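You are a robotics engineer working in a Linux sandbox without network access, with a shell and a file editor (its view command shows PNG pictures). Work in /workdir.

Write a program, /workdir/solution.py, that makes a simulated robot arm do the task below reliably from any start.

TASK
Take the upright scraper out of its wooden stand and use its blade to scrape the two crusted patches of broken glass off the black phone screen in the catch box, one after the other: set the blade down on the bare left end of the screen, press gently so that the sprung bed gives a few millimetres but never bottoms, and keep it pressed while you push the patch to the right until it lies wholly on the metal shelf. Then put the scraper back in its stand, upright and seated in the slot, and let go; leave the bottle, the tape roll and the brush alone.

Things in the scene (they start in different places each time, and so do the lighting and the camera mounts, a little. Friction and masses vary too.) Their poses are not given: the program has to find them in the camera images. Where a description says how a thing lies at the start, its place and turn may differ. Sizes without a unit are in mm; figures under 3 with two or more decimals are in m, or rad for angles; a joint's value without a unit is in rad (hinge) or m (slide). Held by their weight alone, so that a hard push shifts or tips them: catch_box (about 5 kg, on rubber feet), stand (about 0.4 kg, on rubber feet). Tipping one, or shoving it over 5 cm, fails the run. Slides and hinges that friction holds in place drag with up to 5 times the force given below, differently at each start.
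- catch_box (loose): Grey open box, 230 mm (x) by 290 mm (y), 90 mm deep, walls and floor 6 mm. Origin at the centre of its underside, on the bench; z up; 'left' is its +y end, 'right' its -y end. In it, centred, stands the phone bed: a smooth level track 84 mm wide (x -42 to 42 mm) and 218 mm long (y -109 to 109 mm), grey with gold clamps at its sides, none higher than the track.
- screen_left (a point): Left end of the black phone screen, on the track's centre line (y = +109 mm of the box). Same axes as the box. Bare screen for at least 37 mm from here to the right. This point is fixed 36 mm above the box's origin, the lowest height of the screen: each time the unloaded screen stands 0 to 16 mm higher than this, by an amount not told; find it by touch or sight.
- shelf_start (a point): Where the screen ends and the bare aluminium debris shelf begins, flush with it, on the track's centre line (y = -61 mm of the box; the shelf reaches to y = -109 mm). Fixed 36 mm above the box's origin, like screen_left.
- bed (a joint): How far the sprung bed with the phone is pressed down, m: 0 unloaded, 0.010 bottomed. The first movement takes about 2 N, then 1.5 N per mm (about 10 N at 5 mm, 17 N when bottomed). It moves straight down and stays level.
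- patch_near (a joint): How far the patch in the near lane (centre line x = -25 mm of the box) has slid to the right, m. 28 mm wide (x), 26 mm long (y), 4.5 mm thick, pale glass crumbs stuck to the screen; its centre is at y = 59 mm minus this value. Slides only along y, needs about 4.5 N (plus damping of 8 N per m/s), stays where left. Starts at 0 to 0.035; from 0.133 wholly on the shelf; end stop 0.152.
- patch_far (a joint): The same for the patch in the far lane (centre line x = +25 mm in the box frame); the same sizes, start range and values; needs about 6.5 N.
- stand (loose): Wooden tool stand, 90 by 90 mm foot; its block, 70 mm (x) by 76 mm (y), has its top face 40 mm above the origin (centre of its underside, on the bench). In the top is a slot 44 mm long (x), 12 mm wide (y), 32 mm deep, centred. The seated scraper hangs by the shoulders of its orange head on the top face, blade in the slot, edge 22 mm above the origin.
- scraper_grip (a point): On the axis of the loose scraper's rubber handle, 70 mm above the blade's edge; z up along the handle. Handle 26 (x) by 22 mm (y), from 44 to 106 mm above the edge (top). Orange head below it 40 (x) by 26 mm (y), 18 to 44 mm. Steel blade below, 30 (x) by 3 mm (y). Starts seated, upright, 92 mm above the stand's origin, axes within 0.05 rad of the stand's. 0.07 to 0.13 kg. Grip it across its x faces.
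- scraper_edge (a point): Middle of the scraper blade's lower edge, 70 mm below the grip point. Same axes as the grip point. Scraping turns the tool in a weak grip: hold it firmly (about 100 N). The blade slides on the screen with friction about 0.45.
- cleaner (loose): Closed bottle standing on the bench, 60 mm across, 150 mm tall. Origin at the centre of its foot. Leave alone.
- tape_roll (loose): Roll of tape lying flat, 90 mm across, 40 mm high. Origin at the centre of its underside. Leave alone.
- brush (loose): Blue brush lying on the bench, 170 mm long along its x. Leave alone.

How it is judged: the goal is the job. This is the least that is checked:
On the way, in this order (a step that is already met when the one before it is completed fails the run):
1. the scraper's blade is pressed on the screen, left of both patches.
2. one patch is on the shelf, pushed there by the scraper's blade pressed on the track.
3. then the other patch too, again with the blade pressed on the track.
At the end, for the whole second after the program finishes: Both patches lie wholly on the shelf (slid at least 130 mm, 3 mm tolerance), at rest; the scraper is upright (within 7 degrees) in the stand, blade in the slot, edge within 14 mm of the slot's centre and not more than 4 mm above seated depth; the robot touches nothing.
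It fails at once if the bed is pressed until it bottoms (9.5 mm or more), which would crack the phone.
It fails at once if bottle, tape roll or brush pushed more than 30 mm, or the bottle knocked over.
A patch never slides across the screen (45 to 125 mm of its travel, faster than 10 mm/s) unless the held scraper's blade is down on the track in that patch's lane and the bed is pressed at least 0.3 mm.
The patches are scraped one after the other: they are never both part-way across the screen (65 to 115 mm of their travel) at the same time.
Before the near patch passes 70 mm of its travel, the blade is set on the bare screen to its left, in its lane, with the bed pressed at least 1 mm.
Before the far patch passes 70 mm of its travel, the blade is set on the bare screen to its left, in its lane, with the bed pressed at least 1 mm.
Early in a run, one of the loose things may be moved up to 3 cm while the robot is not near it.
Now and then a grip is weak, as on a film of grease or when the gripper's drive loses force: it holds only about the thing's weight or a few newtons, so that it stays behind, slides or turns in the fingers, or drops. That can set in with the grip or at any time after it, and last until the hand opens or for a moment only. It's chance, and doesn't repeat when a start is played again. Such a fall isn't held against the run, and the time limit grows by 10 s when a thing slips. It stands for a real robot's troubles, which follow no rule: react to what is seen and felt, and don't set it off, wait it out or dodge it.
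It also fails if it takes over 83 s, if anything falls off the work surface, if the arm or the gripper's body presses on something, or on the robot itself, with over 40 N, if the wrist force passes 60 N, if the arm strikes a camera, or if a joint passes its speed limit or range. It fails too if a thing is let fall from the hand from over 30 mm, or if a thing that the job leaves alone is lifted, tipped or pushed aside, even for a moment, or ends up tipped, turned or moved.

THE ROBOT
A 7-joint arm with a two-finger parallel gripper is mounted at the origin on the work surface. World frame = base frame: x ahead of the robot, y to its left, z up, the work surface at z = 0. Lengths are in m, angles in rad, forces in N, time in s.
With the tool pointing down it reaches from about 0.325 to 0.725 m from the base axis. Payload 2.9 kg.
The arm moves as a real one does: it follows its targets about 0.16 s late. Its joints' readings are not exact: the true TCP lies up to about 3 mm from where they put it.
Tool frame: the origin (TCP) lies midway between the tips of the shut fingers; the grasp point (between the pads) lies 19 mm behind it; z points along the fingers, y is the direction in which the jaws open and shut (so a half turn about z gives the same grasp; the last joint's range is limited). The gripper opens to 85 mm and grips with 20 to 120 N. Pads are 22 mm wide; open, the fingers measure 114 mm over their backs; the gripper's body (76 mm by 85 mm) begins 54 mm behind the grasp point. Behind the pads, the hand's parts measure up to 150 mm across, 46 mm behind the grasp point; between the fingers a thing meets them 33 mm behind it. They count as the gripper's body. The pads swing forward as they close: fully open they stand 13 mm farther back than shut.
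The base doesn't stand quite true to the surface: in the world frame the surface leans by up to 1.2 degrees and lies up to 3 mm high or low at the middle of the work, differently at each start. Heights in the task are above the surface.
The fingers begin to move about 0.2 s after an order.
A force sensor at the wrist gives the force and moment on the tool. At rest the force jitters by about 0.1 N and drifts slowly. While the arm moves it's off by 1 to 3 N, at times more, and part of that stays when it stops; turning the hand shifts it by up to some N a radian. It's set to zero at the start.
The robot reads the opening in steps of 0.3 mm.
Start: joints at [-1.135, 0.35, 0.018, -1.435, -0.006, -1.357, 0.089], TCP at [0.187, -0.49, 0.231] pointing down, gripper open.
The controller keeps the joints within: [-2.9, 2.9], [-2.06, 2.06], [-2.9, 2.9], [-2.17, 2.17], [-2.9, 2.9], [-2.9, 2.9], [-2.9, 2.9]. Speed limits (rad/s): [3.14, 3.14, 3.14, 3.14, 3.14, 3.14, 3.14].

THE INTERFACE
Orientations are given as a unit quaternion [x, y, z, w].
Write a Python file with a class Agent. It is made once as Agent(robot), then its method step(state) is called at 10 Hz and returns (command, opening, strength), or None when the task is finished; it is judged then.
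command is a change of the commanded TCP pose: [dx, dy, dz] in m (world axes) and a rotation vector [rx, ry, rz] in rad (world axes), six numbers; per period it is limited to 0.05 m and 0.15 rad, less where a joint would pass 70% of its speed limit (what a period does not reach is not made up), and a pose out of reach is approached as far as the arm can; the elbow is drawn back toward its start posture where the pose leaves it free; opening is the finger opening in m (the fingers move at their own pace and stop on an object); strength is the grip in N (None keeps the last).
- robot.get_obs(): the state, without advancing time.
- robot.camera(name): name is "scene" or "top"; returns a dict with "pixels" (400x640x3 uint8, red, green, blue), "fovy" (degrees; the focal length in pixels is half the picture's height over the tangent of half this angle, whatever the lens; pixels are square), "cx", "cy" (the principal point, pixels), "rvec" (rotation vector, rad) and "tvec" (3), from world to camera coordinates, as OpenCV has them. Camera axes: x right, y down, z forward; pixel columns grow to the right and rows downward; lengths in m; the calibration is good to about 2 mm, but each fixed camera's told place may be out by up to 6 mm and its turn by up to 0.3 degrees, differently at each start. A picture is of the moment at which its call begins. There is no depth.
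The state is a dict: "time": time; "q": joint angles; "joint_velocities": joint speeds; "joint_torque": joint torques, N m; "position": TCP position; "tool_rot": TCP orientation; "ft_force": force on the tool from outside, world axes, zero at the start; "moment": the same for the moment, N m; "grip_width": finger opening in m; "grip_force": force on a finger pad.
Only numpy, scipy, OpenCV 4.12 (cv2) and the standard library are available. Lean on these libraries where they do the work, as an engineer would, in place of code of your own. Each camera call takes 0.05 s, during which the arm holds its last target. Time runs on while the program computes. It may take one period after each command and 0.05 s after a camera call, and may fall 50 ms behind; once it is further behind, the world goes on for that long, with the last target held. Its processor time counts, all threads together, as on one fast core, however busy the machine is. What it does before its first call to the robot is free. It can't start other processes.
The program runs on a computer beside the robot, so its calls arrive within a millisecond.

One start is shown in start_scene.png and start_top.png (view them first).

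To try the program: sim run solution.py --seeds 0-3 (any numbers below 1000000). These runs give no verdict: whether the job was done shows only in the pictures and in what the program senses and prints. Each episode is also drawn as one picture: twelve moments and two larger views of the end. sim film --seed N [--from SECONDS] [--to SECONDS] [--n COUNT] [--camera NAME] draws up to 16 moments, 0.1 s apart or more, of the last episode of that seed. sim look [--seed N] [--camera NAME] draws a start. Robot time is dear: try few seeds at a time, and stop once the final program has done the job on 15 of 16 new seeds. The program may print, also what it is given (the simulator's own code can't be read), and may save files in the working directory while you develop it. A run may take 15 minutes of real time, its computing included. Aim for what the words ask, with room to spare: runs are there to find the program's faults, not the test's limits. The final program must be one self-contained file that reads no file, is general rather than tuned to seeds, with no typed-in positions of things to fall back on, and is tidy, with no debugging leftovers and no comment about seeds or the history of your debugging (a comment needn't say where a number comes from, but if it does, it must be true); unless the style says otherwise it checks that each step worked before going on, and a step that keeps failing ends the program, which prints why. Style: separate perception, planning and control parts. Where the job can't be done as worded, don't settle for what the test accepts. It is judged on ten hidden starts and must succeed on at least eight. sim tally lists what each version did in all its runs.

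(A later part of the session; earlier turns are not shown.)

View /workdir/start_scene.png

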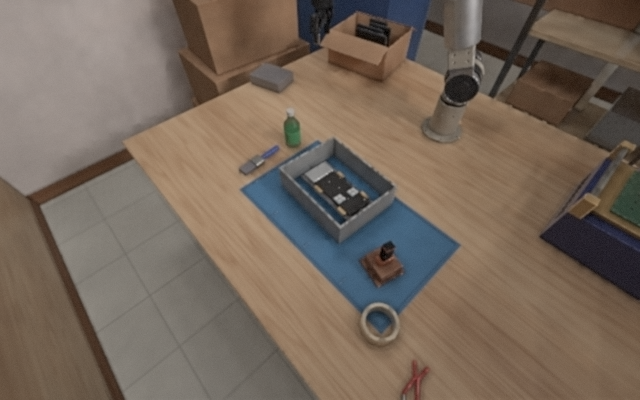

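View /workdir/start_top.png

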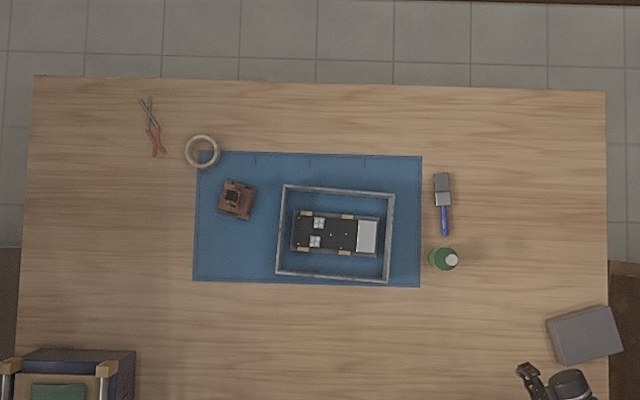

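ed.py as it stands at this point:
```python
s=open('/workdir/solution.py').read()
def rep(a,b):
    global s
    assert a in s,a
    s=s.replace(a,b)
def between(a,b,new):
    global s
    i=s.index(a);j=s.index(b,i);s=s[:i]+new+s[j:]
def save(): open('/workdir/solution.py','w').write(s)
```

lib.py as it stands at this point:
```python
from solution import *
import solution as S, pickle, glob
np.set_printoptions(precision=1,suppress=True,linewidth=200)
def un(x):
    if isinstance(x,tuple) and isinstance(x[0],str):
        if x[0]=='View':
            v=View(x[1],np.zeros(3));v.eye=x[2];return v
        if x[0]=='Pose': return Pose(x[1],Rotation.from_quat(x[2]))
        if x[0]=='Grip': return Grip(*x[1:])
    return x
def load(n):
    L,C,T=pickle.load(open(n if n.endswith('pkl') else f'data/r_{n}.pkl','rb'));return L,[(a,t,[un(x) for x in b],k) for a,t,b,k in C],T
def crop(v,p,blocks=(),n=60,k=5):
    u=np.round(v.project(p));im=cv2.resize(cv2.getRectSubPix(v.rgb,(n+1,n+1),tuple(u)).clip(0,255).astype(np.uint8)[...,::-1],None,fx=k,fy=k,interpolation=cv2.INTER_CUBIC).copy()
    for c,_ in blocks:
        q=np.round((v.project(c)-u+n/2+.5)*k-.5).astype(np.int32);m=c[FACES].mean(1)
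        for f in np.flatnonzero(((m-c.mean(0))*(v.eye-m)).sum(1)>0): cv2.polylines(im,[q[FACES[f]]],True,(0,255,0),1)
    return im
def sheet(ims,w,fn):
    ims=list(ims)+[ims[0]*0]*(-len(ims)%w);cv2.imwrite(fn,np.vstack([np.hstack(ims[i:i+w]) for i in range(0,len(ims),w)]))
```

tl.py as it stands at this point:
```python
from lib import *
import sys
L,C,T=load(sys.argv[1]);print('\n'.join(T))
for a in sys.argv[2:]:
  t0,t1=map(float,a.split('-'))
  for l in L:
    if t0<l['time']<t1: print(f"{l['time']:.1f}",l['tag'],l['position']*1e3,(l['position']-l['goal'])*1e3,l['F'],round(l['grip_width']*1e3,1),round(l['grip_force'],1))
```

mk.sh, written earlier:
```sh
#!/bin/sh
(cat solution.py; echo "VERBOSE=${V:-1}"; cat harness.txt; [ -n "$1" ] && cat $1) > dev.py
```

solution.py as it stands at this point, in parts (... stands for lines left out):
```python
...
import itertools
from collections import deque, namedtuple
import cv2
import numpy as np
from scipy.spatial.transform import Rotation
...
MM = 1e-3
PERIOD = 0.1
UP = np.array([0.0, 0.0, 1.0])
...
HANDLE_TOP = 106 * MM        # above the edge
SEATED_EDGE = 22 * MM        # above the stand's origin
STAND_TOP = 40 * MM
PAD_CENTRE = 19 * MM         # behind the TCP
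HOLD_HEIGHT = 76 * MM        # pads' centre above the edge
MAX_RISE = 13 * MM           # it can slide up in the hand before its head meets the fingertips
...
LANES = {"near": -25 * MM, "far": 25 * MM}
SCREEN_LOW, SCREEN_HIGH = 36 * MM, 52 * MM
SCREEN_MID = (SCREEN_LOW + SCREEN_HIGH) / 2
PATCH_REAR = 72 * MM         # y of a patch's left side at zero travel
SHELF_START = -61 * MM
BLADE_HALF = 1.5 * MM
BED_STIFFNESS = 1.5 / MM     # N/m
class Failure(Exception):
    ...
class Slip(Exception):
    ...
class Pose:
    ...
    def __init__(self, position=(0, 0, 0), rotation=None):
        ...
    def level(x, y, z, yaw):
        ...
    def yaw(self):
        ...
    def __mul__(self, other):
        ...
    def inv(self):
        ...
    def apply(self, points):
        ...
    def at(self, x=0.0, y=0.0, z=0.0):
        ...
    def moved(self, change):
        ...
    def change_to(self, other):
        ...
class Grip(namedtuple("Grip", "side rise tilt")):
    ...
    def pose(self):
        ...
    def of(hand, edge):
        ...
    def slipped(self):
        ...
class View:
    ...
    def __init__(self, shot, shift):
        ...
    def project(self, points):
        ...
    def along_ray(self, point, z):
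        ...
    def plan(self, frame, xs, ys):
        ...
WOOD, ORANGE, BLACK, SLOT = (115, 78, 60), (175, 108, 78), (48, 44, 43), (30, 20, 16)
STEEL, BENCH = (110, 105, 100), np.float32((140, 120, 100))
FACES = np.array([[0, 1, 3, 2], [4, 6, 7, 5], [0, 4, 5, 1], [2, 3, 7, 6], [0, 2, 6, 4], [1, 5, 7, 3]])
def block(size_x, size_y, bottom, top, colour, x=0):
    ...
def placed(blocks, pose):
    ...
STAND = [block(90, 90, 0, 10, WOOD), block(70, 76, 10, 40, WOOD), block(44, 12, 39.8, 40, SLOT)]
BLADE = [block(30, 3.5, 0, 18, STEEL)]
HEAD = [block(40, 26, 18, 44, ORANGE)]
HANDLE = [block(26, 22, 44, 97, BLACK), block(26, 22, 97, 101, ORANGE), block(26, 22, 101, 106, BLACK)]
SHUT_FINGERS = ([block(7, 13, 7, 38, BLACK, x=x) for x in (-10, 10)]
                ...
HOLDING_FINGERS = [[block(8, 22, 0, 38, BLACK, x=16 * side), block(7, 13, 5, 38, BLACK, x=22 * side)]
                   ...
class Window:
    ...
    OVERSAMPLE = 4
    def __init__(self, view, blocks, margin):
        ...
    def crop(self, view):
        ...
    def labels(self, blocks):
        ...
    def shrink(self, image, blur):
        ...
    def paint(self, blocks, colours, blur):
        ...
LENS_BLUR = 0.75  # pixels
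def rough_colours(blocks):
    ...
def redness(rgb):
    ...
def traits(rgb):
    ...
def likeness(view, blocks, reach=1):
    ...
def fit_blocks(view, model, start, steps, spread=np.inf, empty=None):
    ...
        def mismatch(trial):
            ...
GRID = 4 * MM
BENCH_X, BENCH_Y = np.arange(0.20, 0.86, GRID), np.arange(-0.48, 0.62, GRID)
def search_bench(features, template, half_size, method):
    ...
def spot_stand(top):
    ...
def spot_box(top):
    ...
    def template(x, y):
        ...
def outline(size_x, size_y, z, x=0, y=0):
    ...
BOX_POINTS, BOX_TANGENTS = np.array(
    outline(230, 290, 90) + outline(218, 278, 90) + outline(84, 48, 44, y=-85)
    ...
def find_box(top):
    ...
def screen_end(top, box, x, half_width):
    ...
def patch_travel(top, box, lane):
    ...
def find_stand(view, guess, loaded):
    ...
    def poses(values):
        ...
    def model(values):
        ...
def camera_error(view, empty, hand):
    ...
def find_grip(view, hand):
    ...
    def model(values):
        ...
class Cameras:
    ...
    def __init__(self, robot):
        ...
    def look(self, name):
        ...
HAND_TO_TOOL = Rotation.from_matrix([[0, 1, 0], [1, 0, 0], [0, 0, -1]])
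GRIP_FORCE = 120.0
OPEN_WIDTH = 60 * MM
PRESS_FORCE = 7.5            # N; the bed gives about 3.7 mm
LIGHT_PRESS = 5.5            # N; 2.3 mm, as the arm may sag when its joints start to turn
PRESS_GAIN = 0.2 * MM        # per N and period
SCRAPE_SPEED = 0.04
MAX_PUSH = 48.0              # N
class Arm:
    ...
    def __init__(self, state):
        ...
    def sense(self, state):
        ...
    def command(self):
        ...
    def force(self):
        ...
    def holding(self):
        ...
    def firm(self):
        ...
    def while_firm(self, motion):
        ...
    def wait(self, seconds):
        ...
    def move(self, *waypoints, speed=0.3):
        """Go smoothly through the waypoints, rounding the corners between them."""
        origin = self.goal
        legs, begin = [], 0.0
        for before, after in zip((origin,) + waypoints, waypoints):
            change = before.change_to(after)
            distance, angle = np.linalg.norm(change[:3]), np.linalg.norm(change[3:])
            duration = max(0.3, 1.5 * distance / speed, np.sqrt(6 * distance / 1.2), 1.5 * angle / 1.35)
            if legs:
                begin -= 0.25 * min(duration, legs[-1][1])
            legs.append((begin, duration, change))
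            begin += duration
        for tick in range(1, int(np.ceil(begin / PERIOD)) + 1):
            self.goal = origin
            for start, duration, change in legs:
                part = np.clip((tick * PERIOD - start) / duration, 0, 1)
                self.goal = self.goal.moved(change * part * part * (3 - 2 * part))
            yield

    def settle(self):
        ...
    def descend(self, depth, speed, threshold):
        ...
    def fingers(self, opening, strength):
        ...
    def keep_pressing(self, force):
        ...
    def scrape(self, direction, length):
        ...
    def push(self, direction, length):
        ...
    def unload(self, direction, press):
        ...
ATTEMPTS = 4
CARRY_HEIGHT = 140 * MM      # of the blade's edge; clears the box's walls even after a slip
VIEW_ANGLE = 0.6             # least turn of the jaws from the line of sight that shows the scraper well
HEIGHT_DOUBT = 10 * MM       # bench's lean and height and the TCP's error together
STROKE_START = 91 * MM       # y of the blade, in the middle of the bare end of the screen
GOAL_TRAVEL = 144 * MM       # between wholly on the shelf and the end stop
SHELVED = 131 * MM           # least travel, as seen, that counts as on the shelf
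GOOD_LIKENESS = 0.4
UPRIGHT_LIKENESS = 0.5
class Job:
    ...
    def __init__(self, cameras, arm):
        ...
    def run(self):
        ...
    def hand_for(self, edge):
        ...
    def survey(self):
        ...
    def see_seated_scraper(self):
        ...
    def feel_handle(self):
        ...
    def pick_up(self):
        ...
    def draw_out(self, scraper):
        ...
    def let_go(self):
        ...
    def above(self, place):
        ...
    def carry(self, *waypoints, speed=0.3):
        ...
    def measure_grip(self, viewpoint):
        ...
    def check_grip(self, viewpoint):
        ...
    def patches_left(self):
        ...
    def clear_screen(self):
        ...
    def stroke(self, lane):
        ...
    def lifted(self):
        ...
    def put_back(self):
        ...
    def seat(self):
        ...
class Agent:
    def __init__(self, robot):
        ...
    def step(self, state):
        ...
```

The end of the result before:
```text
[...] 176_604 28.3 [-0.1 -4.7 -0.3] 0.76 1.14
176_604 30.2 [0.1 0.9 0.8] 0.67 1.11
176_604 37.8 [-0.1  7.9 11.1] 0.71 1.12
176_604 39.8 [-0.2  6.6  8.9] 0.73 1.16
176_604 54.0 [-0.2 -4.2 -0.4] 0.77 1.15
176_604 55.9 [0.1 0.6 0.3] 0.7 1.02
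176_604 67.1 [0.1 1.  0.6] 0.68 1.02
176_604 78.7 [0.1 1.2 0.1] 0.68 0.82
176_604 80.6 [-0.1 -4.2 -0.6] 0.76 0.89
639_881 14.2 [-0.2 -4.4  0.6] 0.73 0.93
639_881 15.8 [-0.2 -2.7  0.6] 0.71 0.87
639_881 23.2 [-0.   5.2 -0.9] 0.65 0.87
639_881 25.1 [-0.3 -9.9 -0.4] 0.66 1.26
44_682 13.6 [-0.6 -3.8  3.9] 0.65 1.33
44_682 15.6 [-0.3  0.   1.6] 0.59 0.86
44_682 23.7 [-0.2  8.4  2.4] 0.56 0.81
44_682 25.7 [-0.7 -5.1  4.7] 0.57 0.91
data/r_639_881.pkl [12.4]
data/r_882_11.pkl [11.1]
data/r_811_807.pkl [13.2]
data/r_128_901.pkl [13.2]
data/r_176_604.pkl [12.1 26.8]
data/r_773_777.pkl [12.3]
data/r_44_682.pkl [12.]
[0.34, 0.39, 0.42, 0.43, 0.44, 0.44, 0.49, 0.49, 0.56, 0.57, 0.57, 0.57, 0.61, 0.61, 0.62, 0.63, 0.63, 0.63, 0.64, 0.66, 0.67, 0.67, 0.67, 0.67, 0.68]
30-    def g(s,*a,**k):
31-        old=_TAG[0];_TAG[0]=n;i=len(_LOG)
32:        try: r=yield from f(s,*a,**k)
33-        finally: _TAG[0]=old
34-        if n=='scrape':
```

```bash
cd /workdir; python3 - <<'E'
from ed import *
rep("""            duration = max(0.3,""","""            if distance < 0.1 * MM and angle < 1e-3:
                continue
            duration = max(0.3,""")
save()
E
V=0 ./mk.sh; sim run dev.py --seeds 16-25 | grep -v drawn
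```

```text
seed 16: ran (49.26 s, 1.86 s of it while the program computed)
  peaks (forces smoothed over 0.04 s; joint_speed as a share of its limit): {'wrist_N': 15.91, 'joint_speed': 0.41}
  printed:
    done: both patches are on the shelf and the scraper is back in its stand
    name 639_881 shifts {'scene': array([-0.8, -2.9,  0.9]), 'top': array([ 5.5,  7.4, -0. ])}
     14.3 find_grip Grip(0.1,-1.9,0.1deg) 0.7159
     16.5 find_grip Grip(-0.2,-2.7,0.2deg) 0.7033
     26.5 scrape -> None maxFz 9.0 minFz 5.7 maxFxy 14.6 t 6.0
     28.8 find_grip Grip(-0.2,-3.7,0.1deg) 0.6946
     38.0 scrape -> None maxFz 8.9 minFz 5.7 maxFxy 15.1 t 6.3
     40.3 find_grip Grip(-0.2,-3.4,-0.2deg) 0.6966
     42.5 find_grip Grip(0.2,-2.4,0.3deg) 0.7127
seed 17: ran (50.63 s, 1.93 s of it while the program computed)
  peaks (forces smoothed over 0.04 s; joint_speed as a share of its limit): {'wrist_N': 15.65, 'joint_speed': 0.42}
  printed:
    done: both patches are on the shelf and the scraper is back in its stand
    name 44_682 shifts {'scene': array([ 0. ,  0.4, -0. ]), 'top': array([ 9. , -4.9,  0. ])}
     14.9 find_grip Grip(0.5,-4.1,2.4deg) 0.6932
     17.4 find_grip Grip(-0.5,-1.9,1.1deg) 0.5853
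     28.0 scrape -> None maxFz 8.8 minFz 4.9 maxFxy 14.5 t 6.1
     30.3 find_grip Grip(-0.2,-2.0,3.4deg) 0.5863
     39.6 scrape -> None maxFz 10.2 minFz 4.7 maxFxy 14.4 t 6.3
     41.9 find_grip Grip(-0.3,-2.8,3.1deg) 0.5751
     44.0 find_grip Grip(0.6,-3.6,2.4deg) 0.6946
seed 18: ran (49.51 s, 2.11 s of it while the program computed)
  peaks (forces smoothed over 0.04 s; joint_speed as a share of its limit): {'wrist_N': 14.52, 'joint_speed': 0.41}
  printed:
    done: both patches are on the shelf and the scraper is back in its stand
    name 44_716 shifts {'scene': array([ 0. , -1.1,  0.1]), 'top': array([ 2.8, -0.5, -0. ])}
     15.5 find_grip Grip(-0.3,-3.6,1.0deg) 0.6066
     17.7 find_grip Grip(-0.1,-2.7,-0.2deg) 0.6527
     27.0 scrape -> None maxFz 9.3 minFz 6.3 maxFxy 10.1 t 6.1
     29.3 find_grip Grip(-0.1,-3.6,1.9deg) 0.6769
     38.6 scrape -> None maxFz 9.3 minFz 6.5 maxFxy 12.8 t 6.3
     40.9 find_grip Grip(-0.0,-3.4,2.0deg) 0.6810
     42.8 find_grip Grip(-0.2,-3.2,1.2deg) 0.6211
seed 19: ran (49.19 s, 1.79 s of it while the program computed)
  peaks (forces smoothed over 0.04 s; joint_speed as a share of its limit): {'wrist_N': 15.62, 'joint_speed': 0.43}
  printed:
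    done: both patches are on the shelf and the scraper is back in its stand
    name 171_632 shifts {'scene': array([ 4. , -1.1, -4. ]), 'top': array([-1.2, -1.1,  0. ])}
     13.8 find_grip Grip(-0.2,-1.4,0.4deg) 0.6610
     16.5 find_grip Grip(0.1,2.5,2.8deg) 0.5893
     26.5 scrape -> None maxFz 9.8 minFz 6.1 maxFxy 14.3 t 6.1
     29.1 find_grip Grip(0.0,1.1,2.3deg) 0.5913
     38.2 scrape -> None maxFz 9.6 minFz 6.2 maxFxy 14.4 t 6.2
     40.5 find_grip Grip(0.1,1.1,1.8deg) 0.5819
     42.6 find_grip Grip(-0.1,-0.3,0.4deg) 0.6554
seed 20: ran (51.98 s, 1.97 s of it while the program computed)
  peaks (forces smoothed over 0.04 s; joint_speed as a share of its limit): {'wrist_N': 17.35, 'joint_speed': 0.42}
  printed:
    done: both patches are on the shelf and the scraper is back in its stand
    name 758_834 shifts {'scene': array([ 1.9,  4.2, -2.6]), 'top': array([5. , 7.3, 0. ])}
     14.5 find_grip Grip(0.2,-3.5,1.4deg) 0.6785
     17.2 find_grip Grip(-0.2,1.1,1.0deg) 0.5479
     27.3 scrape -> None maxFz 8.6 minFz 5.4 maxFxy 7.5 t 5.8
     29.8 find_grip Grip(-0.2,0.6,1.4deg) 0.5672
     39.7 scrape -> None maxFz 9.5 minFz 5.9 maxFxy 15.3 t 6.7
     42.6 find_grip Grip(-0.2,0.5,1.2deg) 0.5680
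     44.8 find_grip Grip(0.3,-3.2,0.9deg) 0.6774
seed 21: ran (51.69 s, 2.09 s of it while the program computed)
  peaks (forces smoothed over 0.04 s; joint_speed as a share of its limit): {'wrist_N': 16.2, 'joint_speed': 0.41}
  printed:
    done: both patches are on the shelf and the scraper is back in its stand
    name 744_102 shifts {'scene': array([ 4.8,  1.5, -3.4]), 'top': array([-3.2, -5.8, -0. ])}
     14.6 find_grip Grip(-0.5,3.0,-0.5deg) 0.5705
     17.0 find_grip Grip(-0.2,4.3,0.1deg) 0.6216
     26.8 scrape -> None maxFz 9.5 minFz 5.4 maxFxy 14.5 t 6.6
     29.1 find_grip Grip(-0.3,3.5,-2.6deg) 0.6062
     38.5 scrape -> None maxFz 9.6 minFz 5.0 maxFxy 15.1 t 6.4
     41.1 find_grip Grip(-0.3,3.7,-2.1deg) 0.6223
     44.5 find_grip Grip(-0.4,3.0,-0.5deg) 0.5775
seed 22: ran (49.69 s, 2.39 s of it while the program computed)
  peaks (forces smoothed over 0.04 s; joint_speed as a share of its limit): {'wrist_N': 16.86, 'joint_speed': 0.42}
  printed:
    done: both patches are on the shelf and the scraper is back in its stand
    name 768_110 shifts {'scene': array([ 4.5, -2.2, -3.6]), 'top': array([4.5, 3.1, 0. ])}
     14.2 find_grip Grip(0.1,-1.6,2.0deg) 0.6061
     16.1 find_grip Grip(-0.2,-2.9,0.6deg) 0.4900
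     26.2 scrape -> None maxFz 9.2 minFz 5.5 maxFxy 15.0 t 6.2
     28.5 find_grip Grip(0.1,0.2,2.8deg) 0.4751
     38.3 scrape -> None maxFz 9.7 minFz 5.7 maxFxy 15.8 t 6.8
     40.6 find_grip Grip(0.2,2.5,2.8deg) 0.4950
     42.9 find_grip Grip(0.1,-2.9,2.6deg) 0.6206
seed 23: ran (50.07 s, 2.27 s of it while the program computed)
  peaks (forces smoothed over 0.04 s; joint_speed as a share of its limit): {'wrist_N': 16.16, 'joint_speed': 0.4}
  printed:
    done: both patches are on the shelf and the scraper is back in its stand
    name 918_29 shifts {'scene': array([ 4. , -1.5, -3. ]), 'top': array([ 2.2,  5.6, -0. ])}
     13.4 find_grip Grip(-0.2,3.1,0.3deg) 0.5594
     15.4 find_grip Grip(-0.1,1.9,1.0deg) 0.5792
     26.1 scrape -> None maxFz 9.5 minFz 6.2 maxFxy 14.6 t 6.3
     28.9 find_grip Grip(-0.0,3.5,-0.2deg) 0.5995
     38.5 scrape -> None maxFz 9.6 minFz 6.2 maxFxy 14.5 t 6.7
     41.0 find_grip Grip(-0.0,3.3,-0.3deg) 0.5920
     43.1 find_grip Grip(-0.2,2.9,0.1deg) 0.5478
seed 24: ran (46.82 s, 1.92 s of it while the program computed)
  peaks (forces smoothed over 0.04 s; joint_speed as a share of its limit): {'wrist_N': 16.11, 'joint_speed': 0.41}
  printed:
    done: both patches are on the shelf and the scraper is back in its stand
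    name 158_920 shifts {'scene': array([ 2. , -1.6, -1.5]), 'top': array([ 8.1, -4.8,  0. ])}
     13.2 find_grip Grip(-0.1,0.9,1.6deg) 0.5681
     15.0 find_grip Grip(-0.0,0.2,1.0deg) 0.6058
     24.4 scrape -> None maxFz 9.3 minFz 5.7 maxFxy 13.3 t 6.0
     27.1 find_grip Grip(-0.1,0.0,2.1deg) 0.5779
     36.1 scrape -> None maxFz 9.2 minFz 5.5 maxFxy 14.4 t 6.2
     38.5 find_grip Grip(-0.2,-0.5,2.0deg) 0.5703
     40.3 find_grip Grip(-0.1,1.1,1.6deg) 0.5715
seed 25: ran (51.34 s, 1.74 s of it while the program computed)
  peaks (forces smoothed over 0.04 s; joint_speed as a share of its limit): {'wrist_N': 16.01, 'joint_speed': 0.41}
  printed:
    done: both patches are on the shelf and the scraper is back in its stand
    name 753_109 shifts {'scene': array([ 1.9,  3.5, -2. ]), 'top': array([6.6, 3.3, 0. ])}
     15.2 find_grip Grip(0.3,-1.7,0.7deg) 0.6786
     18.1 find_grip Grip(0.2,-3.5,1.7deg) 0.7057
     27.5 scrape -> None maxFz 8.9 minFz 5.9 maxFxy 14.4 t 6.0
     29.8 find_grip Grip(0.1,-4.1,0.6deg) 0.6640
     39.0 scrape -> None maxFz 8.7 minFz 6.0 maxFxy 14.5 t 6.3
     41.3 find_grip Grip(0.1,-3.7,0.9deg) 0.6856
     44.4 find_grip Grip(0.3,-2.9,1.3deg) 0.6994
10 run
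```

```bash
cd /workdir; cat > st.py <<'E'
from lib import *
import sys,os
A=[]
for f in sorted(glob.glob('data/r_*'),key=os.path.getmtime)[-int(sys.argv[1]):]:
    L,C,T=load(f);fs=[c for c in C if c[0]=='find_stand']
    r=[find_stand(*c[2],**c[3]) for c in (fs[3],fs[-1])]
    o=[s.inv().apply(k.p)[:2]*1e3 for s,k,_ in r]
    sh=(r[1][0].p-r[0][0].p)[:2]*1e3
    q=np.array([l['q'] for l in L]);seat=[t for t in T if 'descend' in t]
    print(f,o[0],o[1],'stand moved',sh,round(r[1][2],2),'qmax',abs(q).max(0),len(seat));A.append(np.r_[o[0],o[1]])
print(np.mean(A,0),np.std(A,0))
E
python3 st.py 20; python3 tl.py 811_807 12.9-13.7 | tail -8;python3 tl.py 128_901 12.9-13.9 | tail -8
```

```bash
cd /workdir; cat > inj.txt <<'E'
_I=dict(on=None,done=False,n=0)
_PLAN={'158_920':('fingers',3,.0259),'918_29':('scrape',35,.0257),'768_110':('scrape',35,.0261),'171_632':('time',15.3,.028)}
def inject(s,st,r):
    tag,n,w=_PLAN[s.name]
    if _I['on'] is None:
        if tag=='time': go=st['time']>n
        elif tag=='fingers': _I['n']+= st['grip_force']>100; go=_I['n']>=n
        else: _I['n']+=_TAG[0]==tag; go=_I['n']>=n
        if go: _I['on']=st['time'];_say('scrape: INJECT')
    if _I['on'] is not None and not _I['done']:
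        if s.arm.opening>0: _I['done']=True
        else: return r[0],w,20
    return r
E
./mk.sh inj.txt; sim run dev.py --seeds 24,23,22,19 | grep -v "patch_travel\|find_box"
```

```text
data/r_128_901.pkl [ 0.4 -2.3] [-0.1 -0.1] stand moved [0.  0.2] 0.77 qmax [1.1 0.7 0.6 2.  0.1 1.4 1.6] 5
data/r_640_882.pkl [-5.   0.5] [1.  0.4] stand moved [0.1 0.1] 0.78 qmax [1.1 0.6 0.6 2.  0.2 1.4 1.8] 5
data/r_859_983.pkl [-3.  -1.3] [0.6 0.2] stand moved [0.4 0.1] 0.76 qmax [1.1 0.6 0.6 1.9 0.1 1.4 1.7] 5
data/r_765_831.pkl [ 1.6 -1.3] [0.9 0.9] stand moved [-0.3 -0. ] 0.74 qmax [1.1 0.5 0.6 2.  0.1 1.4 1.6] 5
data/r_778_806.pkl [1.2 2.9] [10.8  6.2] stand moved [-0.8 -2.7] 0.73 qmax [1.1 0.8 0.6 1.9 0.4 1.6 2.1] 5
data/r_882_11.pkl [ 2.  -1.8] [1.9 0.4] stand moved [-0.3 -0.4] 0.69 qmax [1.1 0.7 0.6 1.9 0.2 1.4 1.4] 6
data/r_297_887.pkl [1.5 0.5] [1.5 1.1] stand moved [-0.   0.2] 0.73 qmax [1.1 0.7 0.6 2.  0.3 1.5 1.4] 5
data/r_811_807.pkl [-2.4  1.3] [0.8 1.7] stand moved [0.3 0. ] 0.76 qmax [1.1 0.9 0.7 2.  0.3 1.6 1.8] 5
data/r_773_777.pkl [2.5 1.3] [2.1 1.3] stand moved [ 0.3 -0. ] 0.77 qmax [1.1 0.7 0.7 2.  0.3 1.5 1.7] 6
data/r_176_604.pkl [-3.3 -1.1] [ 0.7 -0.3] stand moved [-0.1 -0.3] 0.78 qmax [1.1 0.6 0.6 2.  0.2 1.4 1.5] 12
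data/r_639_881.pkl [-4.5  0.8] [1.5 0.7] stand moved [ 0.3 -0. ] 0.71 qmax [1.1 0.8 0.6 1.9 0.3 1.5 1.6] 5
data/r_44_682.pkl [ 0.1 -3.2] [0.8 0.3] stand moved [ 0. -0.] 0.68 qmax [1.1 0.8 0.6 1.9 0.3 1.6 1.6] 5
data/r_44_716.pkl [-1.5 -5.1] [ 1.2 -1.3] stand moved [0.1 0.3] 0.65 qmax [1.1 0.9 0.6 1.8 0.4 1.7 1.4] 5
data/r_171_632.pkl [-4.2 -0.4] [-0.3 -0.1] stand moved [0.1 0.1] 0.75 qmax [1.1 0.7 0.6 2.  0.1 1.5 1.3] 5
data/r_768_110.pkl [-4.8 -1.5] [1.1 0. ] stand moved [-0.5 -0.4] 0.58 qmax [1.1 0.8 0.6 1.9 0.2 1.5 1.8] 5
data/r_918_29.pkl [0.4 0.4] [0.2 1.5] stand moved [0.  0.2] 0.67 qmax [1.1 0.7 0.6 1.9 0.2 1.4 1.4] 5
data/r_744_102.pkl [3.3 1.2] [2.3 1.9] stand moved [0.2 0.2] 0.65 qmax [1.1 0.8 0.6 1.9 0.4 1.6 1.6] 5
data/r_758_834.pkl [-1.8  1. ] [1.2 0.9] stand moved [0.1 0. ] 0.72 qmax [1.1 0.7 0.6 1.9 0.1 1.4 1.9] 5
data/r_158_920.pkl [ 0.5 -1.1] [1.4 0.9] stand moved [-0.1 -0.1] 0.7 qmax [1.1 0.6 0.6 1.9 0.2 1.4 1.8] 5
data/r_753_109.pkl [-3.3 -1.2] [ 1.4 -0.6] stand moved [ 0.3 -0. ] 0.72 qmax [1.1 0.7 0.6 1.9 0.3 1.4 2.1] 5
[-1.  -0.5  1.5  0.8] [2.6 1.8 2.2 1.5]
13.0 fingers [486.7 381.8  73.1] [-0.3 -0.4 -0.3] [-0.8  0.5  6.9] 24.4 117.1
13.1 fingers [486.7 381.8  73.1] [-0.4 -0.4 -0.3] [-0.7  0.1  5. ] 24.4 117.4
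13.2  [486.7 381.7  73. ] [-0.3 -0.4 -5.3] [-0.2 -0.3 -0.7] 24.4 116.6
13.3  [486.5 382.   74.4] [ -0.6  -0.1 -14.5] [-0.2 -0.2 -1. ] 25.8 19.5
13.4  [485.9 381.5  78.9] [ -1.1  -0.6 -19.8] [-0.5 -0.6 -2.1] 25.8 18.5
13.5  [486.8 382.   89.4] [ -0.4  -0.1 -17.1] [-0.4 -0.5 -1. ] 25.8 18.4
13.6  [487.4 382.2 100. ] [ -0.2   0.2 -16.9] [ 0.2 -0.3 -1.4] 25.8 18.4
13.7  [487.7 382.1 110.9] [ -0.4   0.3 -19.7] [ 0.  -0.7 -1.7] 25.8 18.4
 46.7 find_stand [432.3 234.    2.7] yaw 17.7 [432.9 234.1  24.7] yaw 17.7 0.7686
13.0 settle [432.9 234.  184.5] [ 0.2  0.1 -0.2] [ 0.2  0.3 -1.2] 24.4 117.6
13.1 settle [433.  234.  184.7] [0.2 0.1 0. ] [ 0.2  0.2 -1.1] 24.4 117.6
13.2 settle [433.  234.  184.9] [0.2 0.1 0.2] [ 0.1  0.2 -1.1] 24.4 117.6
13.5  [433.3 234.  185.3] [-3.   2.7  0.6] [0.  0.  0.2] 25.8 8.4
13.6  [435.5 233.4 187.2] [-10.8   9.3   2.6] [-0.6  0.3 -0.4] 24.4 117.6
13.7  [443.2 228.2 187.9] [-18.2  15.2   3.6] [-0.7 -0.2 -0.4] 24.4 117.6
13.8  [455.8 218.9 187. ] [-24.9  19.9   2.9] [-0.   0.   0.3] 24.4 117.6
```

```text
seed 24: ran (52.81 s, 2.06 s of it while the program computed)
  peaks (forces smoothed over 0.04 s; joint_speed as a share of its limit): {'wrist_N': 16.21, 'joint_speed': 0.41}
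  printed:
    the scraper did not come along; gripping again
    done: both patches are on the shelf and the scraper is back in its stand
    name 158_920 shifts {'scene': array([ 2. , -1.6, -1.5]), 'top': array([ 8.2, -4.8, -0. ])}
      0.0 find_stand [532.8 284.3   0. ] yaw -23.1 [535.2 279.6  22. ] yaw -23.1 0.5877
      0.0 find_stand [537.7 276.5   0. ] yaw -23.5 [538.  275.2  22. ] yaw -23.5 0.6998
      4.3 camera_error [ 2.  -1.6 -1.5]
      4.3 find_stand [540.6 274.8   0. ] yaw -23.0 [541.  273.8  22. ] yaw -23.0 0.6949
      7.2 descend -> True hand [541.5 274.3 131.3] F [-0.3 -0.1  5.3]
      7.9 find_stand [542.6 275.3   3.3] yaw -23.5 [542.8 274.   25.3] yaw -23.5 0.6884
     10.4 descend -> False hand [542.9 274.2  82.6] F [-0.6  0.1 -0. ]
     11.1 scrape: INJECT
     11.4 scrape: WEAK 6 z 86 tag 
     12.2 descend -> False hand [543.2 274.5  83.7] F [-0.3  0.2 -0.6]
     13.9 find_stand [542.6 275.3   3.3] yaw -23.4 [544.2 274.3  25.3] yaw -23.4 0.6914
     16.5 descend -> False hand [544.4 274.6  82.7] F [-0.1 -0.3 -0.3]
     19.1 find_grip Grip(-0.2,0.5,1.2deg) 0.5706
     20.9 find_grip Grip(-0.3,-0.2,1.0deg) 0.6186
     24.2 descend -> True hand [474.4  43.4 107.5] F [-0.8  0.   2.5]
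     30.2 scrape -> None maxFz 8.8 minFz 5.7 maxFxy 12.7 t 6.0
     33.0 find_grip Grip(-0.3,-0.4,1.3deg) 0.5776
     35.9 descend -> True hand [523.9  45.3 108. ] F [-0.  -0.3  2.6]
     42.0 scrape -> None maxFz 9.6 minFz 5.5 maxFxy 14.1 t 6.1
     44.3 find_grip Grip(-0.4,-1.6,0.7deg) 0.5721
     46.1 find_grip Grip(-0.3,0.7,1.4deg) 0.5796
     46.1 find_stand [542.7 275.7   3.3] yaw -23.7 [542.7 275.7  25.3] yaw -23.7 0.4835
     49.6 descend -> True hand [542.7 276.   82.8] F [-0.6  0.1  7. ]
     51.3 find_stand [542.7 275.3   3.3] yaw -23.5 [544.1 275.4  25.3] yaw -23.5 0.7005
seed 23: ran (73.18 s, 2.67 s of it while the program computed)
  peaks (forces smoothed over 0.04 s; joint_speed as a share of its limit): {'wrist_N': 15.94, 'joint_speed': 0.4}
  printed:
    the grip has weakened; seating the scraper to grip it anew
    done: both patches are on the shelf and the scraper is back in its stand
    name 918_29 shifts {'scene': array([ 4. , -1.4, -3. ]), 'top': array([2.2, 5.6, 0. ])}
      0.0 find_stand [526.  278.7   0. ] yaw -16.2 [526.5 278.8  22. ] yaw -16.2 0.5076
      0.0 find_stand [522.7 286.    0. ] yaw -17.0 [524.1 286.2  22. ] yaw -17.0 0.6876
      4.3 camera_error [ 4.  -1.4 -3. ]
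      4.3 find_stand [528.4 284.9   0. ] yaw -17.5 [530.  285.2  22. ] yaw -17.5 0.6888
      7.6 descend -> True hand [530.4 285.9 125.8] F [ 0.1 -0.3  2.4]
      8.3 find_stand [527.2 284.4  -2.2] yaw -17.3 [527.5 284.8  19.8] yaw -17.3 0.6817
     10.7 descend -> False hand [527.6 285.1  77.2] F [-0.1  0.1  0.2]
     13.3 find_grip Grip(-0.2,3.2,0.3deg) 0.5570
     15.3 find_grip Grip(-0.1,1.7,0.9deg) 0.5836
     19.5 descend -> True hand [579.4  85.5  94. ] F [-0.7  0.2  2.5]
     22.9 scrape: INJECT
     23.2 scrape: WEAK 18 z 91 tag scrape
     26.9 find_grip Grip(-0.3,1.6,19.6deg) 0.6658
     26.9 find_stand [527.3 285.2  -2.2] yaw -17.1 [527.3 285.2  19.8] yaw -17.1 0.5123
     30.6 descend -> True hand [524.9 280.6  76.7] F [-1.   0.1  3.9]
     32.3 find_stand [527.2 284.4  -2.2] yaw -17.0 [528.6 287.9  19.8] yaw -17.0 0.6962
     32.3 find_stand [527.2 284.3  -2.2] yaw -16.9 [528.5 288.1  19.8] yaw -16.9 0.6900
     35.5 descend -> False hand [528.6 287.8  76.9] F [-0.4 -0.1 -0.1]
     38.1 find_grip Grip(-0.1,2.4,0.1deg) 0.5677
     40.5 find_grip Grip(-0.1,2.2,-0.4deg) 0.5983
     43.2 descend -> True hand [578.9  87.   93.5] F [-1.   0.1  3.6]
     49.6 scrape -> None maxFz 9.9 minFz 6.2 maxFxy 14.1 t 6.4
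     52.5 find_grip Grip(-0.1,2.3,-0.4deg) 0.5906
     55.3 descend -> True hand [627.8  74.8  94.5] F [-0.6  0.   2.9]
     61.9 scrape -> None maxFz 9.9 minFz 6.4 maxFxy 14.7 t 6.6
     64.4 find_grip Grip(-0.0,2.8,-0.1deg) 0.5995
     66.3 find_grip Grip(-0.1,2.8,0.7deg) 0.5323
     66.3 find_stand [527.3 285.2  -2.2] yaw -17.1 [527.3 285.2  19.8] yaw -17.1 0.5126
     69.9 descend -> True hand [527.  285.8  77. ] F [-1.3  0.   7.8]
     71.6 find_stand [527.1 284.6  -2.2] yaw -17.0 [528.  285.5  19.8] yaw -17.0 0.6991
seed 22: ran (41.12 s, 1.42 s of it while the program computed)
  peaks (forces smoothed over 0.04 s; joint_speed as a share of its limit): {'wrist_N': 16.92, 'joint_speed': 0.46}
  printed:
    the scraper did not come along; gripping again
    the grip has weakened; seating the scraper to grip it anew
    giving up: the scraper is not upright in its stand
    name 768_110 shifts {'scene': array([ 4.6, -2.1, -3.7]), 'top': array([ 4.6,  3.1, -0. ])}
      0.0 find_stand [483.7 264.    0. ] yaw 19.3 [482.3 262.6  22. ] yaw 19.3 0.5042
      0.0 find_stand [482.4 270.    0. ] yaw 17.5 [481.7 268.4  22. ] yaw 17.5 0.5785
      4.1 camera_error [ 4.6 -2.1 -3.7]
      4.1 find_stand [489.4 268.4   0. ] yaw 17.8 [489.2 266.7  22. ] yaw 17.8 0.5754
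      8.4 descend -> True hand [489.5 269.2 124.9] F [ 0.1 -0.4  3.2]
      9.1 find_stand [487.4 268.1  -3.1] yaw 18.1 [483.4 265.4  18.9] yaw 18.1 0.5678
     11.7 descend -> False hand [483.7 265.7  76.2] F [-0.1 -0.3 -0.3]
     12.4 scrape: WEAK 49 z 76 tag 
     12.9 descend -> False hand [483.3 265.7  76.1] F [-0.6 -0.4 -0.4]
     14.6 find_stand [487.3 267.9  -3.1] yaw 17.3 [484.8 267.2  18.9] yaw 17.3 0.5586
     17.2 descend -> False hand [485.1 267.6  76.2] F [ 0.  -0.1  0. ]
     19.8 find_grip Grip(0.1,-3.4,0.6deg) 0.6033
     21.6 find_grip Grip(-0.2,-2.3,-0.3deg) 0.4729
     25.4 descend -> True hand [626.6  36.6  97.7] F [0.2 0.5 2.2]
     28.8 scrape: INJECT
     29.1 scrape: WEAK 0 z 95 tag scrape
     33.0 find_grip Grip(0.2,16.2,24.7deg) 0.4139
     33.0 find_stand [487.1 267.8  -3.1] yaw 19.4 [487.1 267.8  18.9] yaw 19.4 0.6238
     37.8 descend -> False hand [491.6 255.6  52.6] F [-0.1 -0.   0.4]
     39.6 find_stand [487.1 267.8  -3.1] yaw 18.8 [466.2 266.6  18.9] yaw 18.8 0.3418
seed 19: ran (61.01 s, 2.46 s of it while the program computed)
  peaks (forces smoothed over 0.04 s; joint_speed as a share of its limit): {'wrist_N': 15.68, 'joint_speed': 0.43}
  printed:
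    the grip has weakened; seating the scraper to grip it anew
    done: both patches are on the shelf and the scraper is back in its stand
    name 171_632 shifts {'scene': array([ 4.1, -1.2, -4. ]), 'top': array([-1.2, -1.2,  0. ])}
      0.0 find_stand [401.3 260.    0. ] yaw 1.6 [399.  257.2  22. ] yaw 1.6 0.5891
      0.0 find_stand [394.5 257.3   0. ] yaw 2.3 [390.5 256.9  22. ] yaw 2.3 0.7847
      4.4 camera_error [ 4.1 -1.2 -4. ]
      4.4 find_stand [401.8 256.7   0. ] yaw 2.2 [398.6 256.2  22. ] yaw 2.2 0.7852
      8.1 descend -> True hand [399.5 257.1 127.4] F [-0.6 -0.1  8. ]
      8.8 find_stand [401.2 256.7  -0.6] yaw 2.2 [397.1 255.9  21.4] yaw 2.2 0.7903
     11.3 descend -> False hand [397.3 256.2  78.5] F [ 0.  -0.3  0.1]
     13.3 scrape: WEAK 11 z 174 tag 
     14.5 find_grip Grip(-0.1,-4.5,0.1deg) 0.7114
     14.5 find_stand [400.4 256.8  -0.6] yaw 2.5 [400.4 256.8  21.4] yaw 2.5 0.6709
     15.4 scrape: INJECT
     15.7 scrape: WEAK 0 z 113 tag 
     18.8 descend -> True hand [400.5 256.2  65.3] F [-0.3 -0.3  3. ]
     20.6 find_stand [401.5 256.5  -0.6] yaw 2.6 [402.5 257.1  21.4] yaw 2.6 0.7777
     20.6 find_stand [401.  256.6  -0.6] yaw 2.9 [402.5 257.1  21.4] yaw 2.9 0.7778
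     23.4 descend -> False hand [402.7 256.7  78.1] F [-0.   0.2  0.2]
     26.0 find_grip Grip(-0.2,-0.6,0.4deg) 0.6844
     28.1 find_grip Grip(-0.1,1.0,2.2deg) 0.5880
     31.9 descend -> True hand [579.8 136.5  98.6] F [-0.8  0.6  3.1]
     38.0 scrape -> None maxFz 9.9 minFz 6.3 maxFxy 14.6 t 6.1
     40.3 find_grip Grip(0.0,1.3,2.2deg) 0.5907
     43.5 descend -> True hand [628.4 121.8  98.8] F [-0.3  0.5  3. ]
     49.7 scrape -> None maxFz 10.4 minFz 6.3 maxFxy 14.6 t 6.2
     52.1 find_grip Grip(0.1,2.0,2.7deg) 0.5970
     54.5 find_grip Grip(-0.1,-0.4,0.7deg) 0.6776
     54.5 find_stand [400.4 256.8  -0.6] yaw 2.5 [400.4 256.8  21.4] yaw 2.5 0.6629
     57.8 descend -> True hand [400.2 256.2  78.2] F [-1.1 -0.  11.5]
     59.5 find_stand [401.3 256.6  -0.6] yaw 2.5 [400.8 256.4  21.4] yaw 2.5 0.7514
seed 19 drawn, picture: /workdir/pics/film_52_19.png
seed 22 drawn, picture: /workdir/pics/film_52_22.png
seed 23 drawn, picture: /workdir/pics/film_52_23.png
seed 24 drawn, picture: /workdir/pics/film_52_24.png
4 run
```

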